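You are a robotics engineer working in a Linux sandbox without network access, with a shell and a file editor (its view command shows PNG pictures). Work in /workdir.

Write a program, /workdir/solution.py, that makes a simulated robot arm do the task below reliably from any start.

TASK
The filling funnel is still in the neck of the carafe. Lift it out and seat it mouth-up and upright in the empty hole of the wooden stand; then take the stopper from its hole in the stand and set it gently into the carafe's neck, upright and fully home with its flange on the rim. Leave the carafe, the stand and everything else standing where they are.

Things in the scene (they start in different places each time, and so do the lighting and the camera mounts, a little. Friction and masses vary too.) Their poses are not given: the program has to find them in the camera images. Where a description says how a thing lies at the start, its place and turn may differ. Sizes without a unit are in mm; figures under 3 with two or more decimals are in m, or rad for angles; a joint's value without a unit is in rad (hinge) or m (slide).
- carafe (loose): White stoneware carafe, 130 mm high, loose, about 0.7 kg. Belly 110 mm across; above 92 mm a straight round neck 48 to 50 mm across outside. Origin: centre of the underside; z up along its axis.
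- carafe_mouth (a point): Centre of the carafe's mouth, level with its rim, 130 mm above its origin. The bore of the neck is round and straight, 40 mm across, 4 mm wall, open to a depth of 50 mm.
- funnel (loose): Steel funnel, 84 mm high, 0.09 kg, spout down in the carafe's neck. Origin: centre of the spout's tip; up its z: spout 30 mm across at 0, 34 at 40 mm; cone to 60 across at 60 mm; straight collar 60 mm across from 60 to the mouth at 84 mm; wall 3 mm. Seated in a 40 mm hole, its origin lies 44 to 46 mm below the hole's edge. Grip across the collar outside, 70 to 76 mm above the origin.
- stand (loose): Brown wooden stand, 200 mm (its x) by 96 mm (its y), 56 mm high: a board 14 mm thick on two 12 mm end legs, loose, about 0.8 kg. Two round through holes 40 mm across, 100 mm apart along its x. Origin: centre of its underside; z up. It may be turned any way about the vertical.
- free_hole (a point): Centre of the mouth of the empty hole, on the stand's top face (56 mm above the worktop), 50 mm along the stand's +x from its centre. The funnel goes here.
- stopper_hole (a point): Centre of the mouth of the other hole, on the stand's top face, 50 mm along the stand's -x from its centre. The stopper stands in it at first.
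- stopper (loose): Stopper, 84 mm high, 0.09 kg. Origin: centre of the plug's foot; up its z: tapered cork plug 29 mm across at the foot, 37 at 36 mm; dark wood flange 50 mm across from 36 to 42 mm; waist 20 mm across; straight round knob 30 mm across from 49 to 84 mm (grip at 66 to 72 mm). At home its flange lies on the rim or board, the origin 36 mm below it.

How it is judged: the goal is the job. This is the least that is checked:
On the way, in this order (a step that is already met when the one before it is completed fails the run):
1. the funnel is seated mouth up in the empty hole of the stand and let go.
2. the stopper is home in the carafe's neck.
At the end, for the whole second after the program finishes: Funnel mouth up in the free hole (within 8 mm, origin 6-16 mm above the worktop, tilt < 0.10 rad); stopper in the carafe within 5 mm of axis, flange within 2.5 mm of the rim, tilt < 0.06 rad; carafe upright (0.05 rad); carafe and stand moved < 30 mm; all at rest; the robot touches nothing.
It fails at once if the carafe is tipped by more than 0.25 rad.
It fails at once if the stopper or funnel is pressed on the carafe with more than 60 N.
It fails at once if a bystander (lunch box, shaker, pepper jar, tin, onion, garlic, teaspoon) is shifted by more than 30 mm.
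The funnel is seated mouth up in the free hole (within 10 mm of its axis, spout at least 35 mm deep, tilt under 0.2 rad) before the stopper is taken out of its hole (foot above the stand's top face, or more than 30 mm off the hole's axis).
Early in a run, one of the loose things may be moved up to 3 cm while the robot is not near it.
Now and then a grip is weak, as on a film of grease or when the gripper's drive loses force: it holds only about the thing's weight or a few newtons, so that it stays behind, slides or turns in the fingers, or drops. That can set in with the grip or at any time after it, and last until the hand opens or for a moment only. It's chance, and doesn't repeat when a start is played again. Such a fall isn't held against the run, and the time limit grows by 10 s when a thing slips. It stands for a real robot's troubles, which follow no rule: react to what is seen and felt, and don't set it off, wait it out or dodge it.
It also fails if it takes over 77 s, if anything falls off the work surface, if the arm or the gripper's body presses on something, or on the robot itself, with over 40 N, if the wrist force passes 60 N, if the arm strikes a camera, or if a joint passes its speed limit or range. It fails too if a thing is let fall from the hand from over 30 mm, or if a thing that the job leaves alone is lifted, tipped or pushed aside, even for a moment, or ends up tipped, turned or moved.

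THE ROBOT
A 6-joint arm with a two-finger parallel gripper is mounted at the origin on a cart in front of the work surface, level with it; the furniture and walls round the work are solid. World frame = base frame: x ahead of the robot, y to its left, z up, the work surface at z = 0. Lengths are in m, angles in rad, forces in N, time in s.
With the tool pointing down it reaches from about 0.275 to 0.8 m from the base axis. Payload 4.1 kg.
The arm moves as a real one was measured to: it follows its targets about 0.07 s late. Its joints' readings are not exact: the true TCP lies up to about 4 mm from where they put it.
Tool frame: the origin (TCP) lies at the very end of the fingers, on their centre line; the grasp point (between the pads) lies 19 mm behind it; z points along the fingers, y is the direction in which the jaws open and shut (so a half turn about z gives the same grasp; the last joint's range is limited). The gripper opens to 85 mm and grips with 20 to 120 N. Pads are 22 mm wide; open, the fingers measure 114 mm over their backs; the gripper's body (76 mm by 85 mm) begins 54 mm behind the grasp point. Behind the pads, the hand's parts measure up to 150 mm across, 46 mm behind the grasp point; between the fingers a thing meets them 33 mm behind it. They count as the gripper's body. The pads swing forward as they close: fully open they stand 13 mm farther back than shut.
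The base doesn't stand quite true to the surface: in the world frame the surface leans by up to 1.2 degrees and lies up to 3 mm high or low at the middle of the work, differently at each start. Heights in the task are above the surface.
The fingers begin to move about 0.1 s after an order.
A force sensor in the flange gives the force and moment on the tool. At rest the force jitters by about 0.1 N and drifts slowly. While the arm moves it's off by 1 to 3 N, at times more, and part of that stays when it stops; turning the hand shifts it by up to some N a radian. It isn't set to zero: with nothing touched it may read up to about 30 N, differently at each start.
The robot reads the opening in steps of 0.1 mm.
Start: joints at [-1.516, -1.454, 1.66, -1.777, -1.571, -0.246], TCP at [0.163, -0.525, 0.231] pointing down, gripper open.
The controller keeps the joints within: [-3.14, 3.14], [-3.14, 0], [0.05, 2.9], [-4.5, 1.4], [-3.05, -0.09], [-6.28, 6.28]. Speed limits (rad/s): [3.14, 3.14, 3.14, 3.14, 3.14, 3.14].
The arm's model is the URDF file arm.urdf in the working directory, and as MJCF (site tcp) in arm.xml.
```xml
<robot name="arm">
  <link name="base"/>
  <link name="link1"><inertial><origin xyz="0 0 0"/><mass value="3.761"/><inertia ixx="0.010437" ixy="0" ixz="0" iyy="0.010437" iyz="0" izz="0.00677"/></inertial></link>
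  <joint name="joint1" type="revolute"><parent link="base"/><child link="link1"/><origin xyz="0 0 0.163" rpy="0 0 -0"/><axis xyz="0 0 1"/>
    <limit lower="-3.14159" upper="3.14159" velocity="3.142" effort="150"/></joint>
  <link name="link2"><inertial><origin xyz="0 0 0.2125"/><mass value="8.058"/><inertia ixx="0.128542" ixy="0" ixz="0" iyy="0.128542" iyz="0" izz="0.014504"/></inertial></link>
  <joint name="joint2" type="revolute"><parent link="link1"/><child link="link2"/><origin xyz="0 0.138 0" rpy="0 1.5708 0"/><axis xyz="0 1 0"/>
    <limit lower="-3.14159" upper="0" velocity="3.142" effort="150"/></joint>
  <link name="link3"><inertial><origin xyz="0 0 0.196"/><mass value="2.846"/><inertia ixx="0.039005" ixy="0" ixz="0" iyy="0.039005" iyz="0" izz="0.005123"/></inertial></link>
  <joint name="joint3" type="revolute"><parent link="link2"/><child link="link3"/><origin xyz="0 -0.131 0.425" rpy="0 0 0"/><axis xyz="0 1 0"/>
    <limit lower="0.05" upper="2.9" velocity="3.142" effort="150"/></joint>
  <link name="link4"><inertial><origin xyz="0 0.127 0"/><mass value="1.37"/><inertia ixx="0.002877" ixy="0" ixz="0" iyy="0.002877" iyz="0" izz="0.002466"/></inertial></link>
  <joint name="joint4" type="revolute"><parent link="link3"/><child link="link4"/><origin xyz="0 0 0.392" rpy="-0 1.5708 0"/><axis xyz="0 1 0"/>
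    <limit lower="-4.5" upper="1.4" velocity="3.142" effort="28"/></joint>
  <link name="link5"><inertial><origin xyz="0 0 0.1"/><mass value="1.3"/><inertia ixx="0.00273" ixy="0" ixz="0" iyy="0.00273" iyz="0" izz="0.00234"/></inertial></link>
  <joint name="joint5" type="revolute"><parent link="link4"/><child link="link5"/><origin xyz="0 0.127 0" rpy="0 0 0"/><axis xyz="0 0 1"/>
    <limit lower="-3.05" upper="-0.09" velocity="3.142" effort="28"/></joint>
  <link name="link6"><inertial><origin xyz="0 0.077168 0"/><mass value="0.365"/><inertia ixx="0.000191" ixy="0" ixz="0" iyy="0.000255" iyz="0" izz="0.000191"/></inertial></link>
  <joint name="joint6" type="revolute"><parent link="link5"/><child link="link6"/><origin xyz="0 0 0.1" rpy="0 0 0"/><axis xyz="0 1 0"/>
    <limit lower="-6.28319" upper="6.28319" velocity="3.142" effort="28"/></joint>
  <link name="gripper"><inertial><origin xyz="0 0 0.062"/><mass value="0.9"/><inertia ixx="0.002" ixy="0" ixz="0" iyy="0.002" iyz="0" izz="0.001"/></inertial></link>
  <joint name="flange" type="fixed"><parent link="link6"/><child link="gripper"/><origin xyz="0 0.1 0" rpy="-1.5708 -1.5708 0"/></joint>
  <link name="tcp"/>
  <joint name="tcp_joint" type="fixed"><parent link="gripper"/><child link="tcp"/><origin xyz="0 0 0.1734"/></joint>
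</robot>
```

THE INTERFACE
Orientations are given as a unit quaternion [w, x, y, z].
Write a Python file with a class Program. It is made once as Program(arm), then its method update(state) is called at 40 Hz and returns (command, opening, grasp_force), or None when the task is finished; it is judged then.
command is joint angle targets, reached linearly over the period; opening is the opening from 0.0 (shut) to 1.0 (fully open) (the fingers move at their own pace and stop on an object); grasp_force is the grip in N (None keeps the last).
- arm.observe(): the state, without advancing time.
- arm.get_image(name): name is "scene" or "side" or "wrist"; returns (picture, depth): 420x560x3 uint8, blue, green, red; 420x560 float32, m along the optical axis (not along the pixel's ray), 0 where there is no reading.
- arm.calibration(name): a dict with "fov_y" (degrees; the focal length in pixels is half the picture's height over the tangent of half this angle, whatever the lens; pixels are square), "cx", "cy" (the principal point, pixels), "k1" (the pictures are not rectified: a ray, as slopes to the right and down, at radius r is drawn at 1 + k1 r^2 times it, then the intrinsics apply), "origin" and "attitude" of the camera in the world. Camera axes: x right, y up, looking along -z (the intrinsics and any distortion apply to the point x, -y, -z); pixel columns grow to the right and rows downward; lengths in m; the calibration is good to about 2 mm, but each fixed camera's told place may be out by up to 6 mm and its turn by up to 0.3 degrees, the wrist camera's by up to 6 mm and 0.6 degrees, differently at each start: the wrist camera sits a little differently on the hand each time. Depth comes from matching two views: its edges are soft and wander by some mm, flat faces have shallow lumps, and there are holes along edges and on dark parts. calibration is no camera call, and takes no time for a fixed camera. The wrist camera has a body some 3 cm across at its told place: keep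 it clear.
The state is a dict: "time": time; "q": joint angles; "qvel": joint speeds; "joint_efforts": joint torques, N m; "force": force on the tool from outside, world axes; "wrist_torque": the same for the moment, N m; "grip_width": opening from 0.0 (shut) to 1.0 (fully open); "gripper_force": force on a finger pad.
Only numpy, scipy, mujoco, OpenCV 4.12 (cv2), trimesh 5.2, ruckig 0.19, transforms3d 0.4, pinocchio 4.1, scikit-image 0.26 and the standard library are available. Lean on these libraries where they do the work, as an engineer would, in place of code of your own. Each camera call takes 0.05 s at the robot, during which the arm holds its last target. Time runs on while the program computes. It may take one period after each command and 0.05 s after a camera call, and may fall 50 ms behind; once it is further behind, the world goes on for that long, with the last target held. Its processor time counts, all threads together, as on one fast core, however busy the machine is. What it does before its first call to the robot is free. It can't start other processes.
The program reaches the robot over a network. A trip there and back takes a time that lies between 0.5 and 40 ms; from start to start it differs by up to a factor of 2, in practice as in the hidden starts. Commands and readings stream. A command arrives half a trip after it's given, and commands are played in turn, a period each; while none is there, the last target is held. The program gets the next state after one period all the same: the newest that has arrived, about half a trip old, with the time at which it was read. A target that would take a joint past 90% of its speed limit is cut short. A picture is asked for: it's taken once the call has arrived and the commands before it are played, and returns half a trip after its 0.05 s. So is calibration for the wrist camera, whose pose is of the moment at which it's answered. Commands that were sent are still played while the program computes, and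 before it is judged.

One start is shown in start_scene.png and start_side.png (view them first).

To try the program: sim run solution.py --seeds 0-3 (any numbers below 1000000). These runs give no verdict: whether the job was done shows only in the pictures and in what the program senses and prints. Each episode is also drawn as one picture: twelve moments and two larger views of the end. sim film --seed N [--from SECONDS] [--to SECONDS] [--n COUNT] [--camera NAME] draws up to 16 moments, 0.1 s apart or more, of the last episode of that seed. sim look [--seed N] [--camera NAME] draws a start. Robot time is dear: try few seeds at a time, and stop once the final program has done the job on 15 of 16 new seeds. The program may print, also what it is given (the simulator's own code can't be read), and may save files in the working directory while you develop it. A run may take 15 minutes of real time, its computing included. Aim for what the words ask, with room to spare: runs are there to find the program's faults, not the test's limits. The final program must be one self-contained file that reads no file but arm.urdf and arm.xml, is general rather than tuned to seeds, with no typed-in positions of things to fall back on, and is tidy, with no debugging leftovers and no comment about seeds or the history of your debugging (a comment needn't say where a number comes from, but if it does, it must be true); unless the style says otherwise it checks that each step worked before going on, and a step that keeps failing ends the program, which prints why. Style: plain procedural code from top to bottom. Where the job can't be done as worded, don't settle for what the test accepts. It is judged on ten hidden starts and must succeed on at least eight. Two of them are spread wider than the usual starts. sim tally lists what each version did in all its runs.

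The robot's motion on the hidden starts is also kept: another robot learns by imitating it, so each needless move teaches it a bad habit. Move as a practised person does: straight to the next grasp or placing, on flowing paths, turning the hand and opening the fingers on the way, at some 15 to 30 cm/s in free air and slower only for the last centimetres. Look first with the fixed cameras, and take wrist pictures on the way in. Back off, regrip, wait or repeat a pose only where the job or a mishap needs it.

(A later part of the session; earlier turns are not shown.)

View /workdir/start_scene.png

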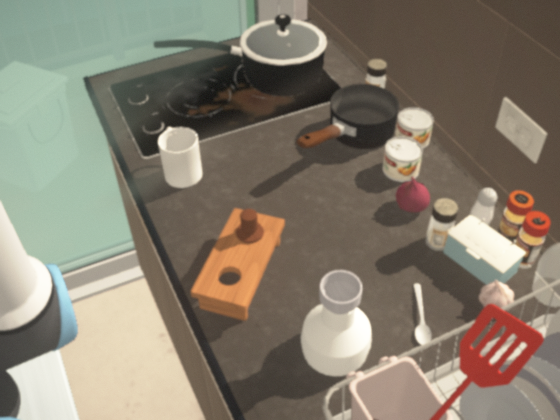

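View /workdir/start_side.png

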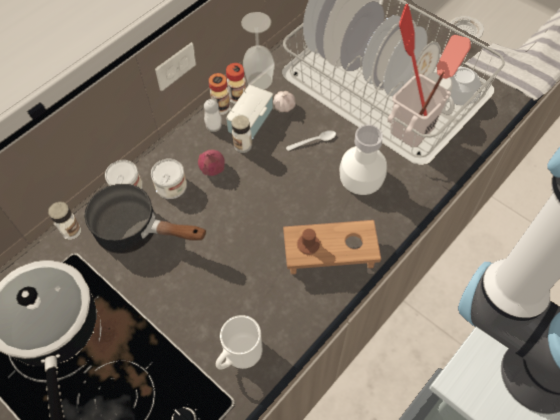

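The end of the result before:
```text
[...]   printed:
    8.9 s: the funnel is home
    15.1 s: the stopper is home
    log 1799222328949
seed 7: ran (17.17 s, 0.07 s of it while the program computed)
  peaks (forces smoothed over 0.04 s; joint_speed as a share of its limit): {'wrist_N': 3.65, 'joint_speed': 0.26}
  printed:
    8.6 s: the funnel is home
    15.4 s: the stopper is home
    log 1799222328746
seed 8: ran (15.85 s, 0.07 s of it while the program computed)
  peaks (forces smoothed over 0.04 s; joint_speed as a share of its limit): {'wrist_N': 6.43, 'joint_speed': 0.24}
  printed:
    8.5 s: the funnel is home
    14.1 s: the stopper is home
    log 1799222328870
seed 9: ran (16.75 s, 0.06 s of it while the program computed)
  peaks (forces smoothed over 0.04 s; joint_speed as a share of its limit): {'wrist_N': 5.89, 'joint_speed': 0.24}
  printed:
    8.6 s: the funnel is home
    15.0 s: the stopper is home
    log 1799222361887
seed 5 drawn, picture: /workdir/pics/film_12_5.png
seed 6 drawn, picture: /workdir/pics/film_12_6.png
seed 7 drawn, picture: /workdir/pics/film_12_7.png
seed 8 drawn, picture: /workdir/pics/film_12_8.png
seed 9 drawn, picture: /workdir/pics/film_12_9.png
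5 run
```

```bash
cd /workdir; for t in 328796 328949 328870 361887 328746; do python show.py $t | grep -E "find_|measure|land|let_go"; echo; done; cat > ends.py <<'E'
import sys,cv2,numpy as np
ims=[cv2.resize(cv2.imread(f)[675:],None,fx=.75,fy=.75,interpolation=cv2.INTER_AREA) for f in sys.argv[1:]]
for i,f in zip(ims,sys.argv[1:]): cv2.putText(i,f[5:],(100,20),0,.6,(0,255,255),2)
if len(ims)%2: ims.append(ims[0]*0)
cv2.imwrite('pics/ends.png',np.vstack([np.hstack(ims[i:i+2]) for i in range(0,len(ims),2)]))
E
python ends.py pics/film_12_*
```

View /workdir/pics/ends.png

View /workdir/pics/plot.png

```text
  0.00 p2 find_carafe [ 579.9 -146.    -4.5] cpu 12
  0.00 p2 find_stand ([630.   75.   55.7] 698.1) cpu 55
  2.60 p3 measure_resting ([ 578.4 -147.2   82. ] [ -0.6 -18.7 999.8]) cpu 12
  4.21 p4 measure_held (0.5 ([ 0.1 -0.1 53.6] [    0.     0. -1000.])) cpu 8
  5.56 p5 measure_held (0.3 ([ 0.2 -0.1 53.9] [    0.     0. -1000.])) cpu 8
  5.56 p5 measure_stand [671.1 104.6  56.5] cpu 13
  6.71 p5 land  
  7.28 p5 let_go  
  7.88 p6 measure_resting ([670.7 105.3  12.7] [ -0.6 -18.7 999.8]) cpu 12
  8.59 p7 measure_resting ([588.4  47.3  19.6] [ -0.6 -18.7 999.8]) cpu 16
 10.17 p8 measure_held (0.5 ([ 0.4 -0.2 49.7] [   -0.     0. -1000.])) cpu 8
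 11.29 p9 measure_held (0.1 ([ 0.5 -0.2 49.7] [   -0.     0. -1000.])) cpu 8
 11.29 p9 measure_carafe [ 578.7 -148.6  126. ] cpu 4
 12.32 p9 land  
 12.90 p9 let_go  
 13.47 p10 measure_resting ([ 578.4 -147.9   90.7] [ -0.6 -18.7 999.8]) cpu 12

  0.00 p2 find_carafe [672.9 130.6  -1. ] cpu 12
  0.00 p2 find_stand ([ 525.  -135.    55.2] 1396.3) cpu 52
  3.60 p3 measure_resting ([670.5 124.3  89. ] [  9.3  -4.2 999.9]) cpu 12
  5.22 p4 measure_held (0.5 ([ 0.4  0.1 54.3] [    0.     0. -1000.])) cpu 8
  6.53 p5 measure_held (0.2 ([ 0.5  0.1 54.4] [    0.     0. -1000.])) cpu 4
  6.53 p5 measure_stand [534.3 -90.5  59.6] cpu 13
  7.65 p5 land  
  8.28 p5 let_go  
  8.88 p6 measure_resting ([533.9 -90.5  15.8] [  9.3  -4.2 999.9]) cpu 12
  9.68 p7 measure_resting ([ 512.7 -188.    23.8] [  9.3  -4.2 999.9]) cpu 12
 11.26 p8 measure_held (0.3 ([ 0.1  0.  49.8] [    0.    -0. -1000.])) cpu 8
 12.93 p9 measure_held (0.1 ([ 0.1  0.  49.8] [    0.    -0. -1000.])) cpu 8
 12.93 p9 measure_carafe [670.3 124.9 132.8] cpu 4
 13.96 p9 land  
 14.56 p9 let_go  
 15.13 p10 measure_resting ([670.1 125.5  97.3] [  9.3  -4.2 999.9]) cpu 16

  0.00 p2 find_carafe [589.4 120.3  -0.2] cpu 12
  0.00 p2 find_stand ([545.  -60.   56.5] 3141.6) cpu 52
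  3.40 p3 measure_resting ([588.4 123.1  87.3] [   2.3    3.3 1000. ]) cpu 12
  5.03 p4 measure_held (0.5 ([-0.5 -0.  54. ] [    0.    -0. -1000.])) cpu 8
  6.13 p5 measure_held (0.3 ([-0.6 -0.  53.7] [    0.    -0. -1000.])) cpu 8
  6.13 p5 measure_stand [496.7 -55.8  58.4] cpu 8
  7.28 p5 land  
  7.88 p5 let_go  
  8.48 p6 measure_resting ([496.5 -55.7  14.5] [   2.3    3.3 1000. ]) cpu 12
  9.18 p7 measure_resting ([595.9 -56.9  22. ] [   2.3    3.3 1000. ]) cpu 12
 10.77 p8 measure_held (0.2 ([ 0.1 -0.1 50.2] [    0.    -0. -1000.])) cpu 8
 11.84 p9 measure_held (0.1 ([ 0.  -0.1 50.2] [    0.    -0. -1000.])) cpu 8
 11.84 p9 measure_carafe [588.  122.3 131.8] cpu 4
 12.87 p9 land  
 13.52 p9 let_go  
 14.09 p10 measure_resting ([587.9 121.9  95.9] [   2.3    3.3 1000. ]) cpu 12

  0.00 p2 find_carafe [ 642.4 -147.6   -0.9] cpu 8
  0.00 p2 find_stand ([605.  245.   54.9] 349.1) cpu 54
  2.79 p3 measure_resting ([ 646.3 -156.3   88.3] [ 11.8   1.7 999.9]) cpu 11
  4.44 p4 measure_held (0.8 ([-0.2  0.1 54.8] [    0.    -0. -1000.])) cpu 4
  6.34 p5 measure_held (0.3 ([-0.1  0.  55. ] [    0.    -0. -1000.])) cpu 8
  6.34 p5 measure_stand [658.5 251.3  55.2] cpu 12
  7.54 p5 land  
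  8.02 p5 let_go  
  8.62 p6 measure_resting ([657.2 251.3  12. ] [ 11.8   1.7 999.9]) cpu 12
  9.32 p7 measure_resting ([561.6 222.7  20.2] [ 11.8   1.7 999.9]) cpu 12
 10.90 p8 measure_held (0.8 ([-0.8 -0.1 50.2] [    0.     0. -1000.])) cpu 8
 12.72 p9 measure_held (0.2 ([-0.8  0.1 50.3] [    0.     0. -1000.])) cpu 8
 12.72 p9 measure_carafe [ 648.  -157.4  132.1] cpu 4
 13.75 p9 land  
 14.43 p9 let_go  
 15.00 p10 measure_resting ([ 647.2 -156.8   96.1] [ 11.8   1.7 999.9]) cpu 16

  0.00 p2 find_carafe [ 621.6 -171.7   -4.1] cpu 16
  0.00 p2 find_stand ([545.  300.   60.3] 3839.7) cpu 52
  2.65 p3 measure_resting ([ 620.7 -176.4   86.1] [ -9.9 -19.3 999.8]) cpu 12
  4.22 p4 measure_held (1.0 ([ 0.7 -0.1 54.8] [   -0.     0. -1000.])) cpu 8
  6.28 p5 measure_held (0.3 ([ 0.8 -0.1 55. ] [   -0.     0. -1000.])) cpu 5
  6.28 p5 measure_stand [510.3 267.4  61.2] cpu 12
  7.43 p5 land  
  8.03 p5 let_go  
  8.63 p6 measure_resting ([511.1 268.4  17.8] [ -9.9 -19.3 999.8]) cpu 12
  9.33 p7 measure_resting ([587.7 329.7  27.4] [ -9.9 -19.3 999.8]) cpu 12
 10.91 p8 measure_held (1.2 ([ 1.2 -0.2 49.9] [   -0.     0. -1000.])) cpu 12
 13.17 p9 measure_held (0.2 ([ 1.2 -0.1 49.9] [   -0.     0. -1000.])) cpu 4
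 13.17 p9 measure_carafe [ 620.1 -177.5  129.6] cpu 8
 14.19 p9 land  
 14.84 p9 let_go  
 15.42 p10 measure_resting ([ 620.2 -176.9   93.8] [ -9.9 -19.3 999.8]) cpu 12
```

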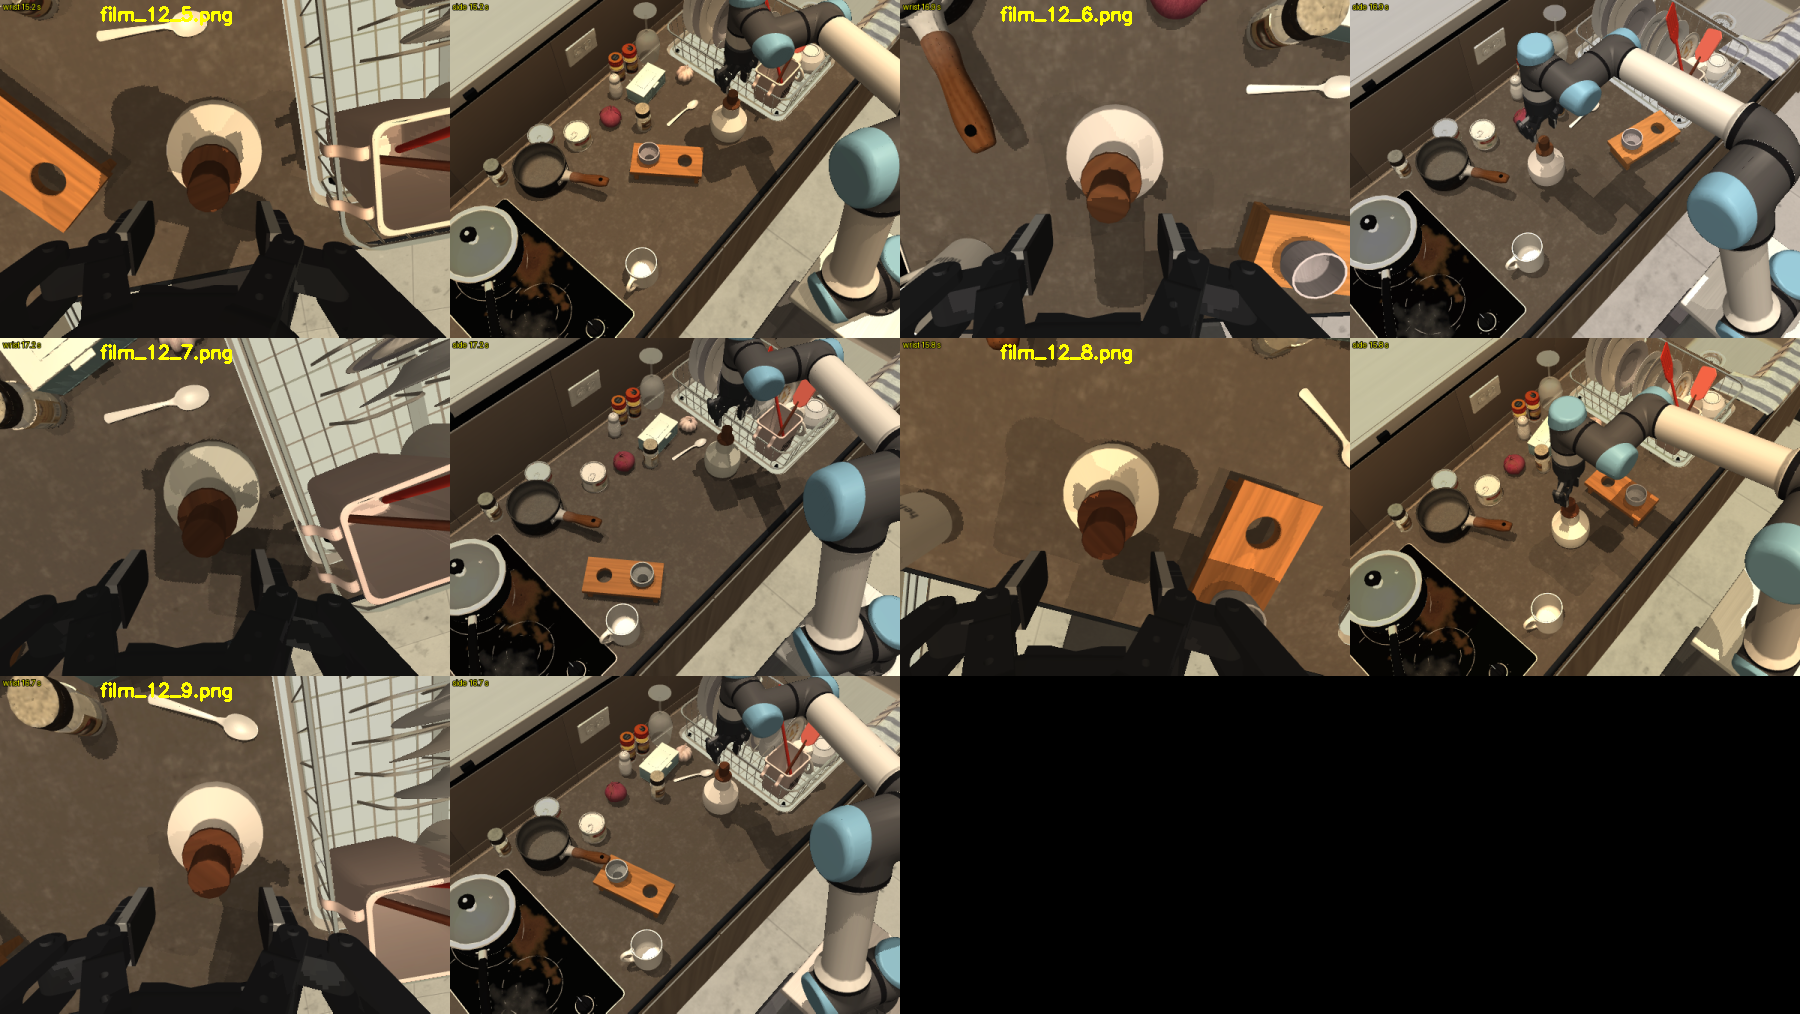

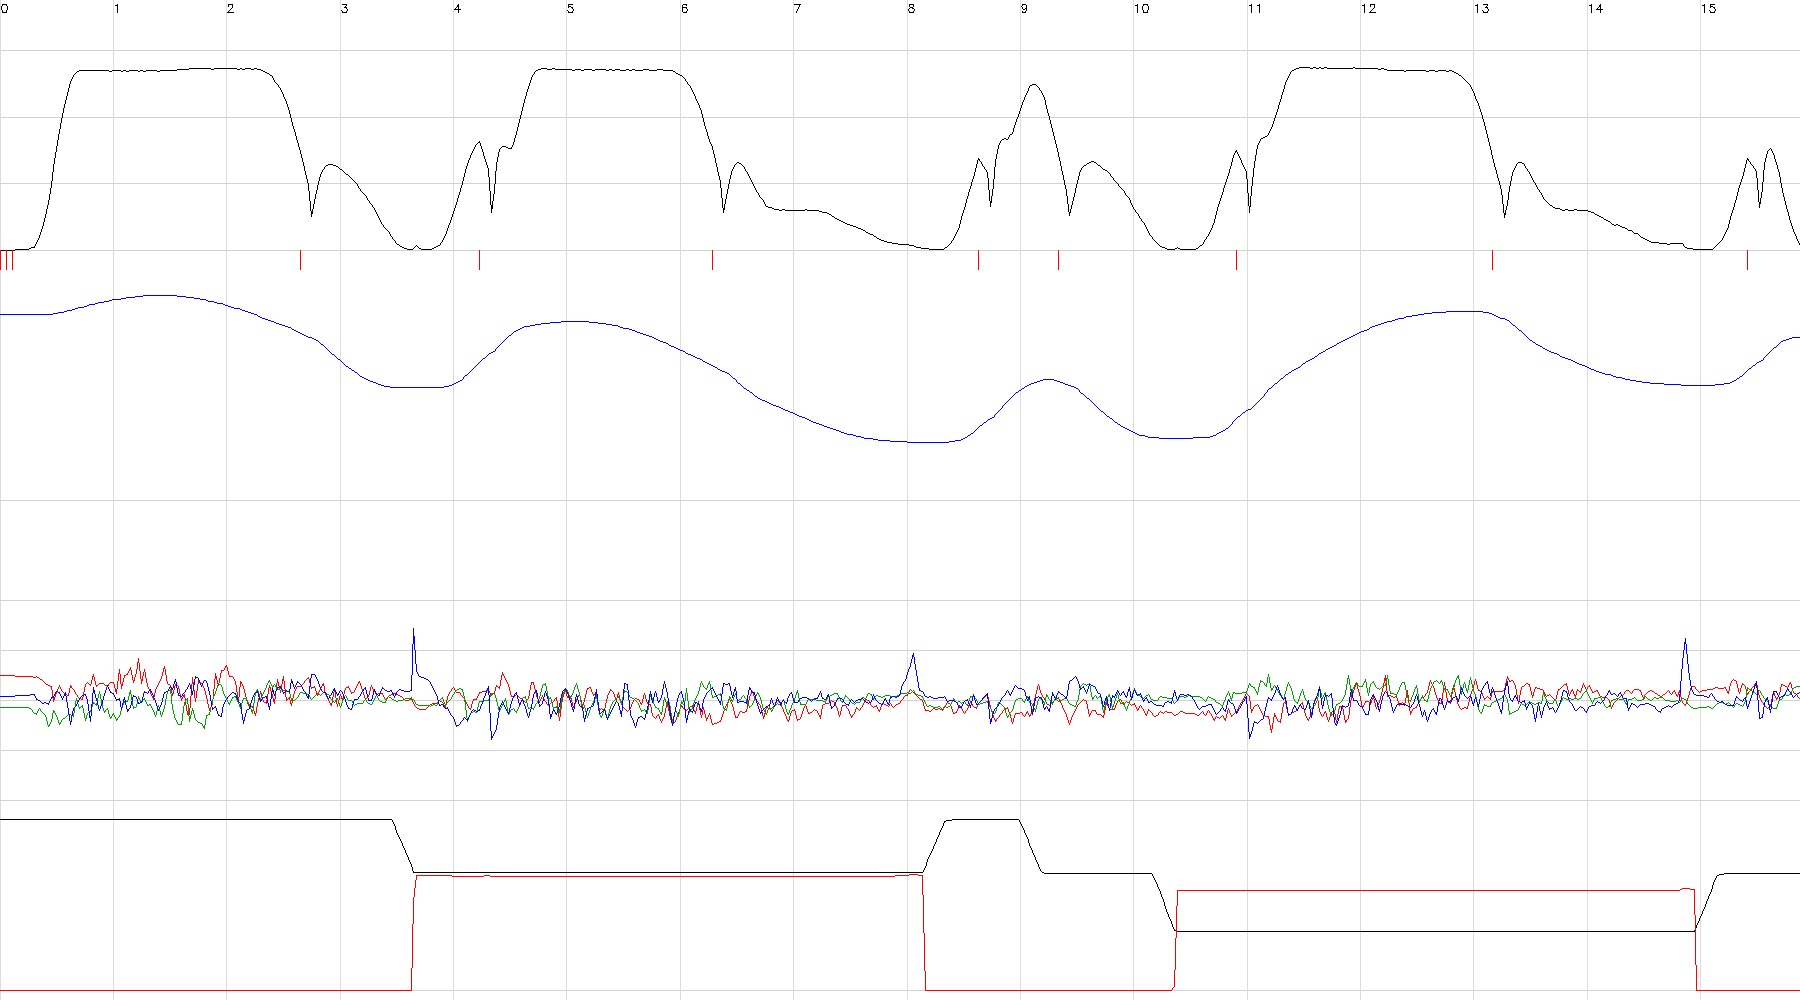

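```bash
cd /workdir; cat > mkdrop.sh <<'E'
#!/bin/bash
# usage: mkdrop.sh phase nth delay
cat solution.py dev_tail.py > drop.py
cat >> drop.py <<F
def _hook(st, r):
    ts = [c[0] for c in _L['calls'] if c[1] == '$1']
    if r is not None and len(ts) > $2 and $3 <= st['time'] - ts[$2] < $3 + ${4:-0.3}:
        return r[0], ((0.064, 0.034)[$2]) / 0.085, r[2]
    return r
F
E
chmod +x mkdrop.sh; ./mkdrop.sh seat 0 0.8; sim run drop.py --seeds 7-7; python show.py | sed -n '10,100p'
```

```text
seed 7: ran (22.63 s, 0.05 s of it while the program computed)
  peaks (forces smoothed over 0.04 s; joint_speed as a share of its limit): {'wrist_N': 4.38, 'joint_speed': 0.52}
  printed:
    5.5 s: the load slipped out of the fingers
    13.9 s: the funnel is home
    20.9 s: the stopper is home
    log 1799222440286
seed 7 drawn, picture: /workdir/pics/film_13_7.png
1 run
  3.71 p3 lift  
  4.21 p4 measure_held (1.0 ([ 0.7 -0.1 54.6] [   -0.     0. -1000.])) cpu 8
  4.21 p4 seat  
  4.21 p4 choose_placing [  88.9   45.7    1.8    1.     1.9 -100. ] cpu 4
  4.21 p4 plan_arc 223.2 cpu 4
  5.59 p4 let_go  
  6.02 p4 withdraw  
  6.32 p4 find_again  
  6.32 p5 measure_resting  
  6.32 p5 measure_resting  
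  6.32 p5 new_heaps ([547.5  93.9  46.5]) cpu 4
  6.32 p5 measure_anywhere ([557.9  53.7  16.6] [-347.2  903.4  251.5]) cpu 38
  6.67 p6 measure_resting ([557.9  53.9  16.4] [-347.4  902.6  254.3]) cpu 12
  6.67 p6 measure_anywhere ([557.9  53.9  16.4] [-347.4  902.6  254.3]) cpu 12
  6.67 p6 pick  
  6.67 p6 choose_grasp [ 29.3 -76.2  57.7  20.7 -53.9 -81.6] cpu 12
  6.67 p6 plan_arc 247.1 cpu 7
  8.24 p7 measure_resting ([559.   54.5  15.3] [-341.1  903.4  259.9]) cpu 12
  9.12 p7 close_on  
  9.49 p7 lift  
  9.99 p8 measure_held (0.6 ([47.4 -0.2 37.2] [-642.8   -0.  -766. ])) cpu 8
  9.99 p8 seat  
  9.99 p8 choose_placing [ 51.4 -56.1 -64.9 -41.8  49.6 -76.1] cpu 4
  9.99 p8 plan_arc 173.4 cpu 8
 11.45 p9 measure_held (0.2 ([47.6 -0.3 37.3] [-642.8   -0.  -766. ])) cpu 8
 11.45 p9 measure_stand [511.7 267.9  62. ] cpu 12
 12.60 p9 land  
 13.30 p9 let_go  
 13.47 p9 withdraw  
 13.88 p10 measure_resting ([511.4 268.5  16.6] [ -9.9 -19.3 999.8]) cpu 12
 13.88 p10 pick  
 13.88 p10 choose_grasp [  67.5  -73.8   -0.8    1.     1.9 -100. ] cpu 8
 13.88 p10 plan_arc 153.0 cpu 4
 14.78 p11 measure_resting ([588.4 331.3  27.6] [ -9.9 -19.3 999.8]) cpu 15
 15.50 p11 close_on  
 15.90 p11 lift  
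 16.35 p12 measure_held (0.5 ([ 0.5 -0.1 50.1] [    0.     0. -1000.])) cpu 12
 16.35 p12 seat  
 16.35 p12 choose_placing [ -13.1  -99.1   -2.     1.     1.9 -100. ] cpu 4
 16.35 p12 plan_arc 236.0 cpu 8
 18.61 p13 measure_held (0.3 ([ 0.5 -0.3 50.1] [    0.     0. -1000.])) cpu 8
 18.61 p13 measure_carafe [ 621.3 -176.2  129.8] cpu 4
 19.63 p13 land  
 20.31 p13 let_go  
 20.48 p13 withdraw  
 20.88 p14 measure_resting ([ 621.4 -175.4   93.8] [ -9.9 -19.3 999.8]) cpu 16
```

View /workdir/pics/film_13_7.png

View /workdir/pics/w.png

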